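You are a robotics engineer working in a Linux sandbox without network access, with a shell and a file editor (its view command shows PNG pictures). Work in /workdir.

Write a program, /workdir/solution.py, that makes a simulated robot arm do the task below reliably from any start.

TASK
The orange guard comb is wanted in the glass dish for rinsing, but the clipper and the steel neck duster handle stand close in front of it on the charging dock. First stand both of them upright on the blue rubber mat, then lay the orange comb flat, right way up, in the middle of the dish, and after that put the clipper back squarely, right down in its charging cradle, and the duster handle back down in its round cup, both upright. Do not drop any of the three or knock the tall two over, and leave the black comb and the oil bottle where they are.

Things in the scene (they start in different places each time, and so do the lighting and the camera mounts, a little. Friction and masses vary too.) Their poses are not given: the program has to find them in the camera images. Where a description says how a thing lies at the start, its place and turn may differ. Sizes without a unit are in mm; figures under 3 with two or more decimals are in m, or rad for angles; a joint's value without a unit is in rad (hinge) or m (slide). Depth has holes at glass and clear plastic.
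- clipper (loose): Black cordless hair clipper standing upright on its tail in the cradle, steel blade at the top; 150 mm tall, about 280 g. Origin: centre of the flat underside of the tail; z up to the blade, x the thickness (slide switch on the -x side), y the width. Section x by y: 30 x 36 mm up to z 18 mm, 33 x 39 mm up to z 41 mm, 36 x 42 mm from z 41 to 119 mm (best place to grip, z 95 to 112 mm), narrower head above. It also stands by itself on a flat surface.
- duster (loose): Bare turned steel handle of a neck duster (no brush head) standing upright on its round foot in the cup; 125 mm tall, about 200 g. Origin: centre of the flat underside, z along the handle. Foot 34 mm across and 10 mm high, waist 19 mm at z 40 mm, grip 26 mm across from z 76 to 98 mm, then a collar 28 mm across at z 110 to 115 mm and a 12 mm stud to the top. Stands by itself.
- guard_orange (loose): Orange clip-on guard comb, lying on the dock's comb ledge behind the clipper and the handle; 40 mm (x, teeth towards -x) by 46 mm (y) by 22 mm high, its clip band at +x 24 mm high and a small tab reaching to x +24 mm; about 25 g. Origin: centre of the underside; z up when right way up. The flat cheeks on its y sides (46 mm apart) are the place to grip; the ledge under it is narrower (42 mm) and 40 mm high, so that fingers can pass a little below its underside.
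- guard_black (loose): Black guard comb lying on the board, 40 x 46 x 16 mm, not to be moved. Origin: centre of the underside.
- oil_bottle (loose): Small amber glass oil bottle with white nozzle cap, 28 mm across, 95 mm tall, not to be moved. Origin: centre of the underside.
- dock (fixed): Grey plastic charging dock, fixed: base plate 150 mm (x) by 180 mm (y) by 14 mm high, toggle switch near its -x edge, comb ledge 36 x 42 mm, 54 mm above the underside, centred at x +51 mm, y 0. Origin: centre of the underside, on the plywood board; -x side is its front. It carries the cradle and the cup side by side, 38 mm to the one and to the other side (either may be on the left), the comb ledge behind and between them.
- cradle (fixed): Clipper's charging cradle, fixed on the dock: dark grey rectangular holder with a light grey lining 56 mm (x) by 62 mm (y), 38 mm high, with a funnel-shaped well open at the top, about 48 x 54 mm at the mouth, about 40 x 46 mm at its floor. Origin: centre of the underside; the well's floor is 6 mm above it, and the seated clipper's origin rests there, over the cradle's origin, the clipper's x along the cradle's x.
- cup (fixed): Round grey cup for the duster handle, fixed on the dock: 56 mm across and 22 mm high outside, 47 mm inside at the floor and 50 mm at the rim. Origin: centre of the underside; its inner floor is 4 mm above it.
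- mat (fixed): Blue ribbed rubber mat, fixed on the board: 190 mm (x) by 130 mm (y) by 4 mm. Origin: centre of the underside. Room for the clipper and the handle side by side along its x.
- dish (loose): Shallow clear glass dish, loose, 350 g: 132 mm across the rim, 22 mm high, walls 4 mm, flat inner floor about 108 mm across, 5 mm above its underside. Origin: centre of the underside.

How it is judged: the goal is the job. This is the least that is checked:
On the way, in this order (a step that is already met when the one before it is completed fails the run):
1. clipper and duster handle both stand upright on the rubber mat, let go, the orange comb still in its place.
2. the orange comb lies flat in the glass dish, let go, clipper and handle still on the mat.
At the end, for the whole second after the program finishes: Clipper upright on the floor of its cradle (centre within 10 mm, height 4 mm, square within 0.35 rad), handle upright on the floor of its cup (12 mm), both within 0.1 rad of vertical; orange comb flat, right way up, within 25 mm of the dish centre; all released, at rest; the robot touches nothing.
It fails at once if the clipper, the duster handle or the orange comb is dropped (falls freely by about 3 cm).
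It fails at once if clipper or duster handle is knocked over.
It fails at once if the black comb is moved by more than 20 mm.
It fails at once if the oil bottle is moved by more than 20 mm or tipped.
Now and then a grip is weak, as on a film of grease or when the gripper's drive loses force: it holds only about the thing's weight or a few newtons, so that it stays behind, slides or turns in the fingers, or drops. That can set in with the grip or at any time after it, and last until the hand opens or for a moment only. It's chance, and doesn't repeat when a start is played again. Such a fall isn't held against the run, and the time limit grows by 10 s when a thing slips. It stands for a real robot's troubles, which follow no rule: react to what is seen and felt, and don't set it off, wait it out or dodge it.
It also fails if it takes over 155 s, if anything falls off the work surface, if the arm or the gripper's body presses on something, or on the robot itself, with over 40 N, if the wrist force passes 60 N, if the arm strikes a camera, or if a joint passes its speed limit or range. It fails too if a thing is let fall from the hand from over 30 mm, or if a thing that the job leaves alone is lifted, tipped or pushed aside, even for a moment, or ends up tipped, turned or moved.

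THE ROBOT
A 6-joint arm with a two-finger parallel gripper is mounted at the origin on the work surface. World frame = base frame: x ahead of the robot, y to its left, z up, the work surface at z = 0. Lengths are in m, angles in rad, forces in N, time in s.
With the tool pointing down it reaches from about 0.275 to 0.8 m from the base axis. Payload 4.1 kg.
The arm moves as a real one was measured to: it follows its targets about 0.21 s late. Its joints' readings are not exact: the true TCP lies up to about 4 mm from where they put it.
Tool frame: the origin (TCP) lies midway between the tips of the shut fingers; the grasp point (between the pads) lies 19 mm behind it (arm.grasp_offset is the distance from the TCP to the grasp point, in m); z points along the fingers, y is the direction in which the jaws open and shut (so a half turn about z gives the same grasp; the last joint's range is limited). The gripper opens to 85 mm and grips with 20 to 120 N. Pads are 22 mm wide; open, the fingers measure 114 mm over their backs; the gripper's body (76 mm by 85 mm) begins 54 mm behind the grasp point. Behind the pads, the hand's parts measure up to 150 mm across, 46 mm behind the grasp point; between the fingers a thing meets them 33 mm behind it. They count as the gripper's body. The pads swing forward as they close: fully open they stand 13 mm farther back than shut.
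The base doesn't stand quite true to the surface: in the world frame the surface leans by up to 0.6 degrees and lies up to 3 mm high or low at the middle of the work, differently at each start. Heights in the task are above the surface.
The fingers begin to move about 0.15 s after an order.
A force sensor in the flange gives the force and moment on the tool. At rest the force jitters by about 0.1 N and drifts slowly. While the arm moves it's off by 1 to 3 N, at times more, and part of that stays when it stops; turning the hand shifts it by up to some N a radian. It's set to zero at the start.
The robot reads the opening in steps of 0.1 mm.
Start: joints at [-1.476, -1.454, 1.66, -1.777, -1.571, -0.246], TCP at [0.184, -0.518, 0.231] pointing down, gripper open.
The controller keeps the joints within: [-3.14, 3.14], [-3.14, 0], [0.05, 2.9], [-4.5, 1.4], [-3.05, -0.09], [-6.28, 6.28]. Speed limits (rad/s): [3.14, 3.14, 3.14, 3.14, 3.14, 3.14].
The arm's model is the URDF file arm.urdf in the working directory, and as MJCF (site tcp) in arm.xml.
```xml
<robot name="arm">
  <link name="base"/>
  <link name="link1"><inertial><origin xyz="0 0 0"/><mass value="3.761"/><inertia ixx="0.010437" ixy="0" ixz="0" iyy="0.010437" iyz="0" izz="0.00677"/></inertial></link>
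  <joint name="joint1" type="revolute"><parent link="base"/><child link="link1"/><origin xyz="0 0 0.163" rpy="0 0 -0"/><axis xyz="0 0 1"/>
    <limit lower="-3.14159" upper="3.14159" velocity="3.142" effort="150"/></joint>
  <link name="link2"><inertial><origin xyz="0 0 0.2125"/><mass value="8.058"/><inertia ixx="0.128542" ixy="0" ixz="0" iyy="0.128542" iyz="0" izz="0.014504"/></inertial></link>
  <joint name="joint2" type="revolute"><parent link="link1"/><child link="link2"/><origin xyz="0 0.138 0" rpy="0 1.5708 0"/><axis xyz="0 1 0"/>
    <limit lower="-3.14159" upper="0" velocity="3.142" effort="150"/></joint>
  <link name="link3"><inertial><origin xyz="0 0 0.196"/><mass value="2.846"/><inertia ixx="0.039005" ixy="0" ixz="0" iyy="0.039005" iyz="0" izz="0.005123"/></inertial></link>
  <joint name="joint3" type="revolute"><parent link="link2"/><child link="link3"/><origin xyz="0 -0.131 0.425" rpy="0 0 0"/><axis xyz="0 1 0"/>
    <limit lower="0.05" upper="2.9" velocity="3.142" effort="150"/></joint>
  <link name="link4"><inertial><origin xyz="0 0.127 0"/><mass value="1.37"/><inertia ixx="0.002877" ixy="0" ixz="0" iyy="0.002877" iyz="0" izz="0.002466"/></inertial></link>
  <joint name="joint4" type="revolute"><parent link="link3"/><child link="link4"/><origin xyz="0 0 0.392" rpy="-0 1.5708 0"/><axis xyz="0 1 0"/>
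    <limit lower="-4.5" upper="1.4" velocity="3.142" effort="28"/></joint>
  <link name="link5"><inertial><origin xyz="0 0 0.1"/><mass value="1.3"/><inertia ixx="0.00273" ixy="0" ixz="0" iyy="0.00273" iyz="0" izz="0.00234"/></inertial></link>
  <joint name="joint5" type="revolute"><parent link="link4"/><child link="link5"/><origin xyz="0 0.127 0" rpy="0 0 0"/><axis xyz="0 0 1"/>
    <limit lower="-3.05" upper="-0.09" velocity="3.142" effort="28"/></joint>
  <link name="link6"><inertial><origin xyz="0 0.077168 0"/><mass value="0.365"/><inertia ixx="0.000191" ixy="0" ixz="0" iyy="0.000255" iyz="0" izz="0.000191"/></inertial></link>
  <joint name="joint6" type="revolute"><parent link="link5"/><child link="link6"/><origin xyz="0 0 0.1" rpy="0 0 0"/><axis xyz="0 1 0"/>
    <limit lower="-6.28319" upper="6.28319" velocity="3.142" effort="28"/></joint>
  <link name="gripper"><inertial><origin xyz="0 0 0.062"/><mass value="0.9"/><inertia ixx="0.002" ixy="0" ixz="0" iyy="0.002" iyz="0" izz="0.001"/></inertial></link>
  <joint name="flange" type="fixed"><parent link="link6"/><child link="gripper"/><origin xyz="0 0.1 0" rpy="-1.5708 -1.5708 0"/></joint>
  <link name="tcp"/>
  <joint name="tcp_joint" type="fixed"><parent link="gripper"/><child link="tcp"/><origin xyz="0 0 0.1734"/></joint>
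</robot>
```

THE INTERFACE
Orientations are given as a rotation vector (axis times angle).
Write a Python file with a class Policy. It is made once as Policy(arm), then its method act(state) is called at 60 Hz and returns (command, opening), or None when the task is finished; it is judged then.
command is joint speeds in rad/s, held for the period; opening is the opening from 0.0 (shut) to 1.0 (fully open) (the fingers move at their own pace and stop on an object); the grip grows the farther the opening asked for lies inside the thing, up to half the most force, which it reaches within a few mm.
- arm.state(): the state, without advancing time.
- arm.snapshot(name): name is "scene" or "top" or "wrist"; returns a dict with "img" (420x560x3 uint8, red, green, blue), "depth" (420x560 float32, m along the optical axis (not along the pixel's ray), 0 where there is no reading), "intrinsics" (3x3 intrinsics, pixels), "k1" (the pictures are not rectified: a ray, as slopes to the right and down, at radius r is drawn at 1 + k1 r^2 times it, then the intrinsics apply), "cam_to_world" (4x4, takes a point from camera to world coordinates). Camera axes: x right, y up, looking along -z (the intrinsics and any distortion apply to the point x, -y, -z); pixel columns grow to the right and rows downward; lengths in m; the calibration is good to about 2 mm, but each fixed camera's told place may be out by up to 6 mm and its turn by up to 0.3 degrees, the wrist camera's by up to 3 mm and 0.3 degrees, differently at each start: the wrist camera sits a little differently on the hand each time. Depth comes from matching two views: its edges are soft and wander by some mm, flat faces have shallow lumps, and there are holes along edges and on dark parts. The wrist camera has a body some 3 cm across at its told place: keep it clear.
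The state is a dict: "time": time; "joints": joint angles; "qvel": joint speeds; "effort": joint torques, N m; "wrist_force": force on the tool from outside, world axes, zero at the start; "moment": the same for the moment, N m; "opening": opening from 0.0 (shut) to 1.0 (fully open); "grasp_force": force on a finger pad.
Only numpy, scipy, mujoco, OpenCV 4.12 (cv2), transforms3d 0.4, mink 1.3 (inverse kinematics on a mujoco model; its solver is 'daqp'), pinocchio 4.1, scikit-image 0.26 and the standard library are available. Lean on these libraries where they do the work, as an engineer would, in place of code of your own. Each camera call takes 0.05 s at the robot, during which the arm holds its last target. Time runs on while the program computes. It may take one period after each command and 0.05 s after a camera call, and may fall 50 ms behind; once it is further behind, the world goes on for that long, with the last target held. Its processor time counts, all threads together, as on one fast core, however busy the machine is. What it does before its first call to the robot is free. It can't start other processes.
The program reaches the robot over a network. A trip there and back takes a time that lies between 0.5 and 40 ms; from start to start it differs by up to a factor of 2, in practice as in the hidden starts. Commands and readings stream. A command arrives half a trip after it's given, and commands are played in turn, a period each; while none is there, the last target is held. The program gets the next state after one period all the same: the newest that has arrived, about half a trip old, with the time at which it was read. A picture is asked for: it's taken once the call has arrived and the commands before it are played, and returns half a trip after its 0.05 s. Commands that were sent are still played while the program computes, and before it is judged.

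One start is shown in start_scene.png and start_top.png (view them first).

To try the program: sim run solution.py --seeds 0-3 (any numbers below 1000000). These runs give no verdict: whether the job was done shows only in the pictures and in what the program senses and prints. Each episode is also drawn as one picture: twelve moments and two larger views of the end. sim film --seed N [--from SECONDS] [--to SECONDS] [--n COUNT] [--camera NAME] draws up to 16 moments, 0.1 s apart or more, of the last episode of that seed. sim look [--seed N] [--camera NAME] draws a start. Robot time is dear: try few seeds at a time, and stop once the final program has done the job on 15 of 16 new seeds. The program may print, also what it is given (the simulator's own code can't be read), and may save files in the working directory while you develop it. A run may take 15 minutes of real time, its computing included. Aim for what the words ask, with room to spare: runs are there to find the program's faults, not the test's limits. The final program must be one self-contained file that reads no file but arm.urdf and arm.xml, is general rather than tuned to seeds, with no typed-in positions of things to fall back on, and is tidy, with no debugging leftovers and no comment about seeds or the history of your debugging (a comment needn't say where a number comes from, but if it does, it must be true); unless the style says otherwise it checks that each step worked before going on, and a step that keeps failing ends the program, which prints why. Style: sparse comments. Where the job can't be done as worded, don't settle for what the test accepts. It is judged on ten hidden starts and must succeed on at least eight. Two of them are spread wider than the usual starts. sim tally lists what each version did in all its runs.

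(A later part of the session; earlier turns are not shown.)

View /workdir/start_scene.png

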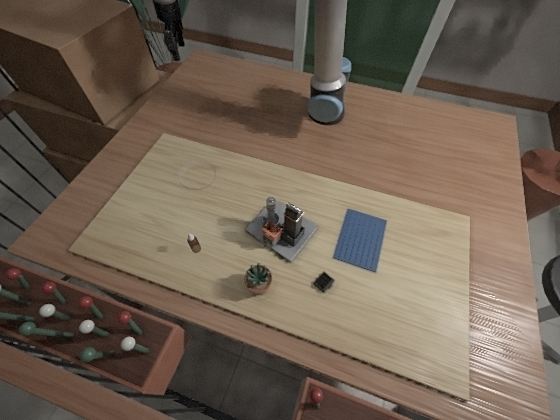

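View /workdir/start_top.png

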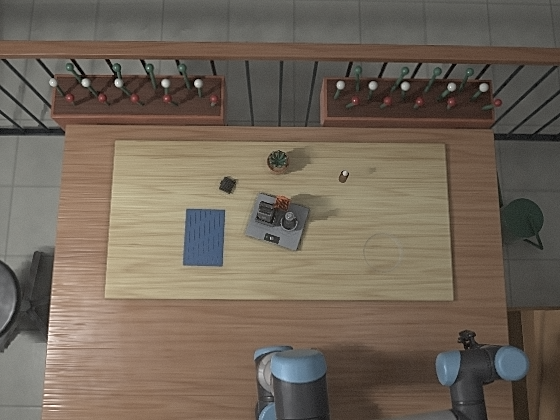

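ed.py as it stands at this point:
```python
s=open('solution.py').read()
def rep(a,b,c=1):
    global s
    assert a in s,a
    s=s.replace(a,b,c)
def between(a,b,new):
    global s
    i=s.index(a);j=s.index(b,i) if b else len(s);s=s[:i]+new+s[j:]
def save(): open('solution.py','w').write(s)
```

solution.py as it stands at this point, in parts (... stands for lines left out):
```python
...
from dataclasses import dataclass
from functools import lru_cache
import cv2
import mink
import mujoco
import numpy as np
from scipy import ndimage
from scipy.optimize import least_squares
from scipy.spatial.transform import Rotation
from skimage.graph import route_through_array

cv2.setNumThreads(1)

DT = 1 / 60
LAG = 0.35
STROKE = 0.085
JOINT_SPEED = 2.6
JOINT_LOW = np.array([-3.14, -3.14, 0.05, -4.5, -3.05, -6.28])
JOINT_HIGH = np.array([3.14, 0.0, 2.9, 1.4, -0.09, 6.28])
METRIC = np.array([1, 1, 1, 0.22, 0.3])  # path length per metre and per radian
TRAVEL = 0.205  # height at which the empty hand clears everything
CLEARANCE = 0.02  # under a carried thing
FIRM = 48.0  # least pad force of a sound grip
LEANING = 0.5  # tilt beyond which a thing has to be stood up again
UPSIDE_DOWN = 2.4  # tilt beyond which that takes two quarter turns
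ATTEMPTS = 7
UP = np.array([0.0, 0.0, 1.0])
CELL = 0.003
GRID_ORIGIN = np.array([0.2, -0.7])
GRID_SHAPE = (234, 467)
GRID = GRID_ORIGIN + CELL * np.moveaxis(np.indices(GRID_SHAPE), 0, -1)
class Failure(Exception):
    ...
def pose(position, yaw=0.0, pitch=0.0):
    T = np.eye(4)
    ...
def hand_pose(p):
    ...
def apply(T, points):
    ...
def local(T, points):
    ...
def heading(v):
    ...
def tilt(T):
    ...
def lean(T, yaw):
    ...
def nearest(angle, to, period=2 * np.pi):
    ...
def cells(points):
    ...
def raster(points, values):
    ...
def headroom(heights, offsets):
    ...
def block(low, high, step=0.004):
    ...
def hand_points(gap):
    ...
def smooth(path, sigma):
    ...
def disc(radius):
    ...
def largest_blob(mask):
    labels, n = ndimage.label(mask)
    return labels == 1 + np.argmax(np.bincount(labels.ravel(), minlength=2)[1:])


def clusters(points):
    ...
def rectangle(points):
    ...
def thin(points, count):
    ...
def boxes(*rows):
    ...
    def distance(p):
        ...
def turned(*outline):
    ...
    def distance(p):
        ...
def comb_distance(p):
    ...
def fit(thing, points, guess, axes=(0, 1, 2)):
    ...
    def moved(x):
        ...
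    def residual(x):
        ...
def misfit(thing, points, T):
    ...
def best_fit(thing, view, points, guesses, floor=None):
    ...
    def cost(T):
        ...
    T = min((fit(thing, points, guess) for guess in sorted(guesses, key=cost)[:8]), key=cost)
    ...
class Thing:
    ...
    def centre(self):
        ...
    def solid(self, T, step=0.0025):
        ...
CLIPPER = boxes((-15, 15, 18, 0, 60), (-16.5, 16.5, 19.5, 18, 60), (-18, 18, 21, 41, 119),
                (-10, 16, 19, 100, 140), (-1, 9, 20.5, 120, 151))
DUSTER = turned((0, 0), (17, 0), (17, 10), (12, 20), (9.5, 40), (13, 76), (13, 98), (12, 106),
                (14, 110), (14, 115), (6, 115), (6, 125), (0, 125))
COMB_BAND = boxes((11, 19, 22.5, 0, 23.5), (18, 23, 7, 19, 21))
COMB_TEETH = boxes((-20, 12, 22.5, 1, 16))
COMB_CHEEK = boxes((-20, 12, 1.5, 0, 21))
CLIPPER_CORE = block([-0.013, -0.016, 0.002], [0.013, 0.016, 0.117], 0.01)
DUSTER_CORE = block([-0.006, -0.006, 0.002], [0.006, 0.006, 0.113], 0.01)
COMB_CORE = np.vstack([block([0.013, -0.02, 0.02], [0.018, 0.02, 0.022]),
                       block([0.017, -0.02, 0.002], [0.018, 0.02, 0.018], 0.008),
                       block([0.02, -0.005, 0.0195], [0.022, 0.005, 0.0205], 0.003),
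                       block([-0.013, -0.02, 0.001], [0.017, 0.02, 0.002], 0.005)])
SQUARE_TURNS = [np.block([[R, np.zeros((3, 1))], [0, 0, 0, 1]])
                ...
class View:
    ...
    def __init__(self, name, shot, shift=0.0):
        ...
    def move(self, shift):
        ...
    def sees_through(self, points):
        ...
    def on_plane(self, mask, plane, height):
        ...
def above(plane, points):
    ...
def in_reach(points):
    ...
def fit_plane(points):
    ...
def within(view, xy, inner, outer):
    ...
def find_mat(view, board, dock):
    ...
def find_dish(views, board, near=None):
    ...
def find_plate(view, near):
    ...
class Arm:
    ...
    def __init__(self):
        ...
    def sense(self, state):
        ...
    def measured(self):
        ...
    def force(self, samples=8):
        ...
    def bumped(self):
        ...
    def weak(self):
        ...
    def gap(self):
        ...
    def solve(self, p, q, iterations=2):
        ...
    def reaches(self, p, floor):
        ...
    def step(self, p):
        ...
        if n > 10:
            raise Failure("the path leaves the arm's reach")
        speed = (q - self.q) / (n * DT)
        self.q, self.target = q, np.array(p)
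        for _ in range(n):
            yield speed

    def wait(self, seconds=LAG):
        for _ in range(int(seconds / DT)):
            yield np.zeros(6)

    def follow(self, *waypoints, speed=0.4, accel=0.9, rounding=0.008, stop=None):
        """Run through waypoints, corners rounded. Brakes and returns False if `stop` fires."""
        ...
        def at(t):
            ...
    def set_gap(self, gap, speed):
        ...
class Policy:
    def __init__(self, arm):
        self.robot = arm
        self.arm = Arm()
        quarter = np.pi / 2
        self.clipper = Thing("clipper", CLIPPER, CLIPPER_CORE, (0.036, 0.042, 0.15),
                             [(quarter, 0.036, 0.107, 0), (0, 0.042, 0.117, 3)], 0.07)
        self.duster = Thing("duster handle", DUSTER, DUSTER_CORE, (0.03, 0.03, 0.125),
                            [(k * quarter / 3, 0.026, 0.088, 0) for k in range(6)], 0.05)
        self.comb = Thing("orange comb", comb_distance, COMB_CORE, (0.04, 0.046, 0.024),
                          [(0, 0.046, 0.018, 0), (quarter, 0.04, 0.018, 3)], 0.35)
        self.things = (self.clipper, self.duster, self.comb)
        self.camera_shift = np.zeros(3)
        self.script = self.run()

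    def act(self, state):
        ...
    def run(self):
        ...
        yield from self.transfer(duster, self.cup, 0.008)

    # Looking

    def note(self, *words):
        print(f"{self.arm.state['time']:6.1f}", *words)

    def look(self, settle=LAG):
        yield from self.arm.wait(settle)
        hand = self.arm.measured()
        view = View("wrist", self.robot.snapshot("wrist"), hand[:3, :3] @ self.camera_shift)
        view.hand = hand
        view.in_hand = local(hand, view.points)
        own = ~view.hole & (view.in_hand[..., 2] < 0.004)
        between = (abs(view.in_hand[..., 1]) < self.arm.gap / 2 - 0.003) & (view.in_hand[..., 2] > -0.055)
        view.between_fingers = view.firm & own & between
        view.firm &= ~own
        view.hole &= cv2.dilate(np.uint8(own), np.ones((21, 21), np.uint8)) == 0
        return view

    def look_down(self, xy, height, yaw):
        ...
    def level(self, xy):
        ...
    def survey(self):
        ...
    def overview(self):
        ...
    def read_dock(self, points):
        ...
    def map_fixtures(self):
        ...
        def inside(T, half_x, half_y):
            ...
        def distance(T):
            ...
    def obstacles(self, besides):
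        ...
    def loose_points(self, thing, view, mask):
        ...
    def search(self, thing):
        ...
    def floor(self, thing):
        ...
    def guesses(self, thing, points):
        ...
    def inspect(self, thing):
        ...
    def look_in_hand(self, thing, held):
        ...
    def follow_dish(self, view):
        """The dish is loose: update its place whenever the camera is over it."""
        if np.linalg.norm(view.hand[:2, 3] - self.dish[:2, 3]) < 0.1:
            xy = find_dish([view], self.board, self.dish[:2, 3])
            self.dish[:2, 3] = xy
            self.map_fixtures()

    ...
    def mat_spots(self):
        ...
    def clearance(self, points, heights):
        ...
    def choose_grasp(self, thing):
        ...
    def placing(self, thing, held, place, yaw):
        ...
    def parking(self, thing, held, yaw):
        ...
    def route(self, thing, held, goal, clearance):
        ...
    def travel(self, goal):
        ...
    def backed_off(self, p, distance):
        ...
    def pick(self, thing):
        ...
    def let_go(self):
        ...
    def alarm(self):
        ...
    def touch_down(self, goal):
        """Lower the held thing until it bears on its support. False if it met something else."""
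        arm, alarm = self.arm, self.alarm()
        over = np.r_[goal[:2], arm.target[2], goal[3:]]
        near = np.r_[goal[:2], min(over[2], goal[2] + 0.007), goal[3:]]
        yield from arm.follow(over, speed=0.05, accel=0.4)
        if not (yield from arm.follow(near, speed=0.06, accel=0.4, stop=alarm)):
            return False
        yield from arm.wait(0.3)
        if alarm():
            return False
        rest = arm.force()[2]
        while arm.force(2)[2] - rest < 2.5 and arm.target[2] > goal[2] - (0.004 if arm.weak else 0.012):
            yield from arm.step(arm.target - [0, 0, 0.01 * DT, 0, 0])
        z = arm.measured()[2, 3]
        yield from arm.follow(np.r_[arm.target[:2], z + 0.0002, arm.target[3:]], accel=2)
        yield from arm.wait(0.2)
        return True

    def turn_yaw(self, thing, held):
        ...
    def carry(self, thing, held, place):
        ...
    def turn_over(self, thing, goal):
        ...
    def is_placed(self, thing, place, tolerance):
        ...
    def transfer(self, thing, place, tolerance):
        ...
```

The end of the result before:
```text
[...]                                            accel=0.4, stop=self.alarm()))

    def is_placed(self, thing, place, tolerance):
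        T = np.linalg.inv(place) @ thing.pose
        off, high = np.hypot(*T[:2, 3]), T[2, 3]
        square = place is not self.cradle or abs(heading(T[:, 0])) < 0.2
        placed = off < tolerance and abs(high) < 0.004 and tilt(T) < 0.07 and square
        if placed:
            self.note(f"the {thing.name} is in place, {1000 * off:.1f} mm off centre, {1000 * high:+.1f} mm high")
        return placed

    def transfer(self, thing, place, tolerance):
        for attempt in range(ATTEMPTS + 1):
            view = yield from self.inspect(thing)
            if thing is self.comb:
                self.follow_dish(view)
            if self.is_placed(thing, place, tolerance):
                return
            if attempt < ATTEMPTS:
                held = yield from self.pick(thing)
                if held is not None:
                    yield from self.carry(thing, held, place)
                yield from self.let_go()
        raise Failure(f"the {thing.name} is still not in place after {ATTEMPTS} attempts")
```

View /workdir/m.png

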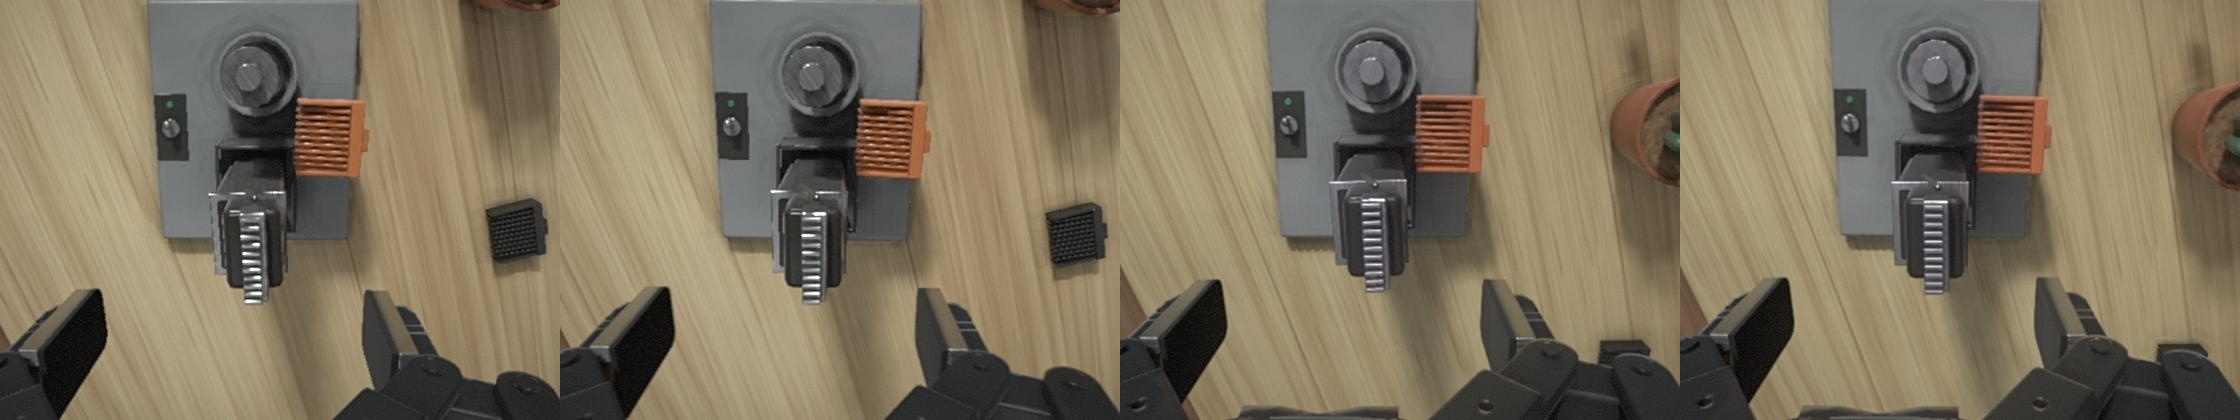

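```bash
cd /workdir; python - <<'E'
import ed
from ed import rep,between,save
between('        over = np.r_[goal[:2], arm.target[2], goal[3:]]\n        near','        yield from arm.wait(0.3)\n        if alarm','''        over = np.r_[goal[:2], max(arm.target[2], goal[2]), goal[3:]]
        near = np.r_[goal[:2], min(over[2], goal[2] + 0.007), goal[3:]]
        for waypoint in (over, near):
            if not (yield from arm.follow(waypoint, speed=0.06, accel=0.4, stop=alarm)):
                return False
''')
rep('''            xy = find_dish([view], self.board, self.dish[:2, 3])
            self.dish[:2, 3] = xy
''','''            self.dish[:2, 3] = find_dish([view], self.board, self.dish[:2, 3])
''')
rep('labels, n = ndimage.label(mask)','labels = ndimage.label(mask)[0]')
rep('''        self.script = self.run()''','''        self.board = self.on_board = self.clutter = self.fixtures = None
        self.dock = self.cradle = self.cup = self.mat = self.dish = None
        self.script = self.run()''')
rep('LAG = 0.35','SETTLE = 0.35  # for the arm to catch up with its target');rep('def wait(self, seconds=LAG)','def wait(self, seconds)');rep('def look(self, settle=LAG)','def look(self)');rep('wait(settle)','wait(SETTLE)')
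save()
E
sed -n 380,725p solution.py; sim run solution.py --seeds 200-203
```

```text

class Arm:
    """Streams joint speeds so that the joint targets follow hand paths."""

    def __init__(self):
        model = mujoco.MjModel.from_xml_path("arm.xml")
        self.config = mink.Configuration(model)
        self.task = mink.FrameTask("tcp", "site", 1.0, 0.3)
        self.opening = 1.0
        self.state = self.q = self.target = None
        self.forces = []

    def sense(self, state):
        self.state = state
        self.forces = self.forces[-59:] + [state["wrist_force"]]
        if self.q is None:
            self.q = np.array(state["joints"])
            T = self.measured()
            self.target = np.r_[T[:3, 3], heading(T[:, 0]), 0]

    def measured(self):
        self.config.update(self.state["joints"])
        return self.config.get_transform_frame_to_world("tcp", "site").as_matrix()

    def force(self, samples=8):
        return np.mean(self.forces[-samples:], axis=0)

    def bumped(self):
        return np.linalg.norm(self.force(2) - np.mean(self.forces[-30:-20], axis=0)) > 12

    @property
    def weak(self):
        return self.state["grasp_force"] < FIRM

    @property
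    def gap(self):
        return self.state["opening"] * STROKE

    def solve(self, p, q, iterations=2):
        self.config.update(q)
        self.task.set_target(mink.SE3.from_matrix(hand_pose(p)))
        for _ in range(iterations):
            step = mink.solve_ik(self.config, [self.task], 1.0, "daqp", 1e-6)
            self.config.integrate_inplace(step, 1.0)
        return self.config.q

    def reaches(self, p, floor):
        """Whether the hand can take pose p with the joints in range and the wrist above `floor`."""
        wrist = apply(hand_pose(p), [0, 0, -0.273])
        if not 0.27 < np.hypot(*wrist[:2]) < 0.84:
            return False
        q = self.q
        for share in np.linspace(0, 1, 9)[1:]:
            q = self.solve(self.target + share * (p - self.target), q, 3)
        error = self.config.get_transform_frame_to_world("tcp", "site").translation() - p[:3]
        return (np.linalg.norm(error) < 0.001 and self.config.data.xpos[4:7, 2].min() > floor + 0.08
                and (q > JOINT_LOW + 0.1).all() and (q < JOINT_HIGH - 0.1).all())

    def step(self, p):
        q = np.clip(self.solve(p, self.q), JOINT_LOW + 0.02, JOINT_HIGH - 0.02)
        n = int(abs(q - self.q).max() / DT / JOINT_SPEED) + 1
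        if n > 10:
            raise Failure("the path leaves the arm's reach")
        speed = (q - self.q) / (n * DT)
        self.q, self.target = q, np.array(p)
        for _ in range(n):
            yield speed

    def wait(self, seconds):
        for _ in range(int(seconds / DT)):
            yield np.zeros(6)

    def follow(self, *waypoints, speed=0.4, accel=0.9, rounding=0.008, stop=None):
        """Run through waypoints, corners rounded. Brakes and returns False if `stop` fires."""
        path = np.array([self.target, *waypoints]) * METRIC
        arc = np.r_[0, np.cumsum(np.linalg.norm(np.diff(path, axis=0), axis=1))]
        if arc[-1] < 1e-4:
            return True
        s = np.linspace(0, arc[-1], int(arc[-1] / 0.001) + 5)
        path = np.column_stack([np.interp(s, arc, column) for column in path.T])
        path = smooth(path, rounding / 0.001)
        edge = np.diff(path, axis=0)
        ds = np.linalg.norm(edge, axis=1) + 1e-9
        bend = np.linalg.norm(np.diff(edge / ds[:, None], axis=0), axis=1) / ds[1:]
        limit = np.r_[0, np.minimum(speed ** 2, accel / (bend + 1e-9)), 0]
        ramp = 2 * accel * np.r_[0, np.cumsum(ds)]
        v = np.sqrt(np.minimum(np.minimum.accumulate(limit - ramp) + ramp,
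                               np.minimum.accumulate((limit + ramp)[::-1])[::-1] - ramp).clip(0))
        times = np.r_[0, np.cumsum(2 * ds / (v[1:] + v[:-1]))]

        def at(t):
            return np.array([np.interp(t, times, column) for column in path.T]) / METRIC

        for t in np.arange(DT, times[-1] + DT, DT):
            if stop and stop():
                # The arm lags its target, so it stops soonest if the target comes back to meet it.
                for back in np.cumsum([0.5, 1, 1.4, 1.4, 1, 0.5]):
                    yield from self.step(at(t - (1 + back) * DT))
                return False
            yield from self.step(at(t))
        return True

    def set_gap(self, gap, speed):
        while abs(gap / STROKE - self.opening) > 1e-6:
            most = speed * DT / STROKE
            self.opening += np.clip(gap / STROKE - self.opening, -most, most)
            yield np.zeros(6)


# The job

class Policy:
    def __init__(self, arm):
        self.robot = arm
        self.arm = Arm()
        quarter = np.pi / 2
        self.clipper = Thing("clipper", CLIPPER, CLIPPER_CORE, (0.036, 0.042, 0.15),
                             [(quarter, 0.036, 0.107, 0), (0, 0.042, 0.117, 3)], 0.07)
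        self.duster = Thing("duster handle", DUSTER, DUSTER_CORE, (0.03, 0.03, 0.125),
                            [(k * quarter / 3, 0.026, 0.088, 0) for k in range(6)], 0.05)
        self.comb = Thing("orange comb", comb_distance, COMB_CORE, (0.04, 0.046, 0.024),
                          [(0, 0.046, 0.018, 0), (quarter, 0.04, 0.018, 3)], 0.35)
        self.things = (self.clipper, self.duster, self.comb)
        self.camera_shift = np.zeros(3)
        self.board = self.on_board = self.clutter = self.fixtures = None
        self.dock = self.cradle = self.cup = self.mat = self.dish = None
        self.script = self.run()

    def act(self, state):
        self.arm.sense(state)
        try:
            return next(self.script), float(np.clip(self.arm.opening, 0, 1))
        except StopIteration:
            print("Done.")
        except Failure as reason:
            print(f"Stopped: {reason}.")
        return None

    def run(self):
        yield from self.survey()
        clipper, duster, comb = self.things
        for thing, spot in zip((clipper, duster), self.mat_spots()):
            yield from self.transfer(thing, spot, 0.018)
        yield from self.transfer(comb, self.dish, 0.015)
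        yield from self.transfer(clipper, self.cradle, 0.006)
        yield from self.transfer(duster, self.cup, 0.008)

    # Looking

    def note(self, *words):
        print(f"{self.arm.state['time']:6.1f}", *words)

    def look(self):
        yield from self.arm.wait(SETTLE)
        hand = self.arm.measured()
        view = View("wrist", self.robot.snapshot("wrist"), hand[:3, :3] @ self.camera_shift)
        view.hand = hand
        view.in_hand = local(hand, view.points)
        own = ~view.hole & (view.in_hand[..., 2] < 0.004)
        between = (abs(view.in_hand[..., 1]) < self.arm.gap / 2 - 0.003) & (view.in_hand[..., 2] > -0.055)
        view.between_fingers = view.firm & own & between
        view.firm &= ~own
        view.hole &= cv2.dilate(np.uint8(own), np.ones((21, 21), np.uint8)) == 0
        return view

    def look_down(self, xy, height, yaw):
        """Take a picture with the wrist camera aimed at a place on the board."""
        aim = 0.072 - 0.28 * (height + 0.11)
        spot = xy - aim * np.array([np.cos(yaw), np.sin(yaw)])
        spot *= min(1, 0.75 / np.linalg.norm(spot))
        yield from self.travel(np.r_[spot, self.level(xy) + height, yaw, 0])
        return (yield from self.look())

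    def level(self, xy):
        return self.board @ [xy[0], xy[1], 1]

    def survey(self):
        """Find everything roughly with the fixed cameras, then exactly with the wrist camera."""
        dock, mat, dish = self.overview()
        views = {}
        for name, xy in sorted((("mat", mat), ("dish", dish)), key=lambda item: heading(item[1])):
            views[name] = yield from self.look_down(xy, 0.25, heading(xy))
            if len(views) == 1:
                views["dock"] = yield from self.look_down(dock, 0.25, heading(dock))

        # Two opposite views of the dock give the wrist camera's true place on the hand.
        first = views["dock"]
        centre, yaw, _ = find_plate(first, dock)
        second = yield from self.look_down(centre, 0.25, heading(dock) + 0.9 * np.pi)
        centre2, yaw2, plane = find_plate(second, centre)
        self.camera_shift[:2] = np.linalg.solve((first.hand - second.hand)[:2, :2], centre2 - centre)
        if np.linalg.norm(self.camera_shift) > 0.01:
            raise Failure("the two views of the dock disagree")
        for view in (second, *views.values()):
            view.move(view.hand[:3, :3] @ self.camera_shift)
        dock = centre + first.hand[:2, :3] @ self.camera_shift
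        self.dock = pose(np.r_[dock, plane @ [*dock, 1]], (yaw + nearest(yaw2, yaw, np.pi)) / 2)

        view = views["mat"]
        plane = fit_plane(view.points[find_mat(view, self.board, dock)[2]])
        mat, yaw, _ = find_mat(view, plane - 0.004 * UP, dock)
        self.mat = pose(np.r_[mat, plane @ [*mat, 1]], yaw)

        view = views["dish"]
        plane = fit_plane(view.points[within(view, dish, 0, 0.1)])
        dish = find_dish([view], plane, dish)
        self.dish = pose(np.r_[dish, plane @ [*dish, 1] + 0.005])

        anchors = np.array([self.dock[:3, 3], self.mat[:3, 3] - 0.004 * UP, self.dish[:3, 3] - 0.005 * UP])
        slopes = 0.1 * np.eye(2, 3)
        self.board = np.linalg.lstsq(np.r_[np.c_[anchors[:, :2], np.ones(3)], slopes],
                                     np.r_[anchors[:, 2], slopes @ self.board], rcond=None)[0]
        self.read_dock(np.vstack([view.points[view.firm] for view in (first, second)]))
        self.map_fixtures()

    def overview(self):
        """Map the board and its clutter; return the rough places of dock, mat and dish."""
        scene, top = (View(name, self.robot.snapshot(name)) for name in ("scene", "top"))
        seen = scene.firm & in_reach(scene.points)
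        points = scene.points[seen & (scene.points[..., 2] > -0.03)]
        self.board = fit_plane(points[points[:, 2] > np.percentile(points[:, 2], 70) - 0.006])
        height = above(self.board, scene.points)

        flat = largest_blob(ndimage.binary_opening(seen & (abs(height) < 0.005), iterations=2))
        outline = cv2.convexHull(np.int32(np.c_[cells(scene.points[flat])[::-1]]))
        board = cv2.fillConvexPoly(np.zeros(GRID_SHAPE, np.uint8), outline, 1)
        self.on_board = cv2.erode(board, disc(0.035)) > 0

        seen = ~scene.hole & in_reach(scene.points) & (height > -0.005) & (height < 0.2)
        raised = seen & ((height > 0.008) | scene.dark)
        raised &= scene.firm | ~ndimage.binary_dilation(seen & (height > 0.115), iterations=10)
        solid = ndimage.binary_opening(raised, np.ones((2, 2)))
        self.clutter = raster(scene.points[solid], height[solid].clip(0.018))

        window = np.float32(disc(0.09))
        cover = cv2.filter2D(np.float32(cv2.dilate(self.clutter, disc(CELL)) > 0), -1, window / window.sum())
        if cover.max() < 0.4:
            raise Failure("the dock is not to be seen")
        dock = GRID[largest_blob(cover > 0.9 * cover.max())].mean(0)
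        return dock, find_mat(top, self.board, dock)[0], find_dish((scene, top), self.board)

    def read_dock(self, points):
        """Find which way the dock faces and on which side the cradle is."""
        x, y, z = local(self.dock, points).T
        comb = (abs(abs(x) - 0.051) < 0.018) & (abs(y) < 0.02) & (abs(z - 0.07) < 0.012)
        blade = (abs(x) < 0.03) & (abs(y) < 0.07) & (abs(z - 0.165) < 0.012)
        if comb.sum() < 200 or blade.sum() < 100:
            raise Failure("the comb and the clipper are not both on the dock")
        facing = np.sign(np.median(x[comb]))
        side = facing * np.sign(np.median(y[blade]))
        self.dock = self.dock @ pose(0, np.arccos(facing))
        self.cradle = self.dock @ pose([0.005, 0.038 * side, 0.020])
        self.cup = self.dock @ pose([0.005, -0.038 * side, 0.018])
        self.clipper.pose, self.duster.pose = self.cradle, self.cup
        self.comb.pose = self.dock @ pose([0.051, 0, 0.054])

    def map_fixtures(self):
        """Height map, above the board, of all that stays where it is."""
        def inside(T, half_x, half_y):
            return (abs((GRID - T[:2, 3]) @ T[:2, :2]) < [half_x, half_y]).all(2)

        def distance(T):
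            return np.linalg.norm(GRID - T[:2, 3], axis=2)

        self.clutter[inside(self.dock, 0.092, 0.107) | inside(self.mat, 0.11, 0.08)
                     | (distance(self.dish) < 0.08)] = 0
        self.fixtures = cv2.dilate(self.clutter, disc(0.021))
        self.fixtures[inside(self.dock, 0.082, 0.097)] = 0
        for mask, height in (
                (inside(self.mat, 0.095, 0.065), 0.004),
                (distance(self.dish) < 0.066, 0.005),
                (abs(distance(self.dish) - 0.061) < 0.008, 0.022),
                (inside(self.dock, 0.078, 0.093), 0.014),
                (inside(self.dock @ pose([-0.058, 0, 0]), 0.014, 0.014), 0.032),
                (distance(self.cup) < 0.031, 0.036),
                (inside(self.cradle, 0.031, 0.034), 0.052),
                (inside(self.dock @ pose([0.051, 0, 0]), 0.02, 0.023), 0.054)):
            self.fixtures[mask] = np.maximum(self.fixtures[mask], height)

    def obstacles(self, besides):
        heights = self.fixtures.copy()
        for other in self.things:
            if other is not besides:
                solid = other.solid(other.pose)
                heights = np.maximum(heights, raster(solid, above(self.board, solid)))
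        return heights

    def loose_points(self, thing, view, mask):
        """The points that neither the fixtures nor the other things account for."""
        points = view.points[mask & view.orange if thing is self.comb else mask]
        points = points[above(self.board, points) > self.fixtures[cells(points)] + 0.005]
        points = thin(points, 6000)
        for other in self.things:
            if other is not thing and thing is not self.comb:
                points = points[other.distance(local(other.pose, points)) > 0.01]
        return points

    def search(self, thing):
        """Look from high up for a thing that is not where it was thought to be."""
        self.note(f"searching for the {thing.name}")
        for offset in ([0, 0], [0, 0.25], [0, -0.25], [-0.15, 0], [0.15, 0]):
            xy = thing.pose[:2, 3] + offset
            view = yield from self.look_down(xy, 0.27, heading(xy))
            points = self.loose_points(thing, view, view.firm & in_reach(view.points))
            labels = clusters(points)
            counts = np.bincount(labels, minlength=1)
            for label in np.argsort(-counts)[:2]:
                if counts[label] > 200:
                    blob = points[labels == label]
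                    T = best_fit(thing, view, blob, self.guesses(thing, blob), self.floor(thing))
                    if T is not None:
                        thing.pose = T
                        return
        raise Failure(f"the {thing.name} cannot be found")

    def floor(self, thing):
        """A function that gives how far some points hover over what could bear the thing."""
        heights = self.obstacles(thing)
        return lambda points: max(self.clearance(points, heights), min(0, above(self.board, points).min()))

    def guesses(self, thing, points):
        """Rough poses for a thing that may have come to rest in any way."""
        axes = np.linalg.svd(points - points.mean(0), full_matrices=False)[2]
        if thing is self.comb:
            normal, guesses = axes[2] * np.sign(axes[2, 2]), []
            for base in (np.eye(4), pose(0, heading(normal), np.arccos(normal[2]))):
                p = local(base, points)
                top = np.percentile(p[:, 2], 95)
                centre, yaw, _ = rectangle(p[p[:, 2] > top - 0.016])
                guesses += [base @ pose(np.r_[centre, top - abs(turn[2, :3]) @ thing.size / 2], yaw)
                            @ turn @ pose(-thing.centre) for turn in SQUARE_TURNS]
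            return guesses
        centre, yaw, _ = rectangle(points)
        turns = [pose(0, k * np.pi / 2) for k in range(1 if thing is self.duster else 4)]
        standing = pose(np.r_[centre, np.percentile(points[:, 2], 97) - thing.size[2]], yaw)
        middle = np.r_[centre, np.median(points[:, 2]) - 0.012]
        lying = [pose(middle, heading(a), np.arccos(a[2])) @ pose(-thing.centre) for a in (axes[0], -axes[0])]
        return [T @ turn for T in (standing, *lying) for turn in turns]

    def inspect(self, thing):
        """Measure a thing's pose from above it."""
        for _ in range(6):
            last = thing.pose
            spot = apply(last, thing.centre)
            over = np.r_[spot[:2], self.level(spot) + TRAVEL, self.choose_grasp(thing)[0][3], 0]
            self.arm.opening = 1.0
seed 200: ran (74.89 s, 0.07 s of it while the program computed)
  peaks (forces smoothed over 0.04 s; joint_speed as a share of its limit): {'wrist_N': 15.88, 'joint_speed': 0.7}
  printed:
      19.5 the clipper is in place, 2.0 mm off centre, -0.2 mm high
      32.8 the duster handle is in place, 0.2 mm off centre, +0.0 mm high
      45.3 the orange comb is in place, 2.3 mm off centre, +0.2 mm high
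      58.3 the clipper is in place, 1.2 mm off centre, +0.6 mm high
      62.6 weak grip on the duster handle, gripping again
      73.5 the duster handle is in place, 0.5 mm off centre, -0.2 mm high
    Done.
seed 201: ran (72.93 s, 0.11 s of it while the program computed)
  peaks (forces smoothed over 0.04 s; joint_speed as a share of its limit): {'wrist_N': 12.02, 'joint_speed': 0.67}
  printed:
      20.0 the clipper is in place, 0.3 mm off centre, -0.1 mm high
      31.6 the duster handle is in place, 1.2 mm off centre, -0.4 mm high
      44.8 the orange comb is in place, 0.9 mm off centre, +0.1 mm high
      58.2 the clipper is in place, 0.2 mm off centre, +0.6 mm high
      71.6 the duster handle is in place, 0.3 mm off centre, -0.7 mm high
    Done.
seed 202: ran (78.49 s, 0.07 s of it while the program computed)
  peaks (forces smoothed over 0.04 s; joint_speed as a share of its limit): {'wrist_N': 13.47, 'joint_speed': 0.67}
  printed:
      20.3 the clipper is in place, 0.6 mm off centre, +1.0 mm high
      35.1 the duster handle is in place, 0.4 mm off centre, -0.1 mm high
      48.9 the orange comb is in place, 1.9 mm off centre, +0.4 mm high
      62.6 the clipper is in place, 0.4 mm off centre, +1.3 mm high
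      77.1 the duster handle is in place, 0.5 mm off centre, +0.5 mm high
    Done.
seed 203: ran (74.0 s, 0.08 s of it while the program computed)
  peaks (forces smoothed over 0.04 s; joint_speed as a share of its limit): {'wrist_N': 15.02, 'joint_speed': 0.68}
  printed:
      15.6 stopped with the clipper, which has moved 7 mm in the hand
      21.5 the clipper is in place, 0.9 mm off centre, +0.1 mm high
      34.0 the duster handle is in place, 1.0 mm off centre, -0.1 mm high
      47.4 the orange comb is in place, 1.5 mm off centre, +0.4 mm high
      60.8 the clipper is in place, 1.0 mm off centre, +0.5 mm high
      72.6 the duster handle is in place, 0.5 mm off centre, +0.1 mm high
    Done.
seed 200 drawn, picture: /workdir/pics/film_24_200.png
seed 201 drawn, picture: /workdir/pics/film_24_201.png
seed 202 drawn, picture: /workdir/pics/film_24_202.png
seed 203 drawn, picture: /workdir/pics/film_24_203.png
4 run
```

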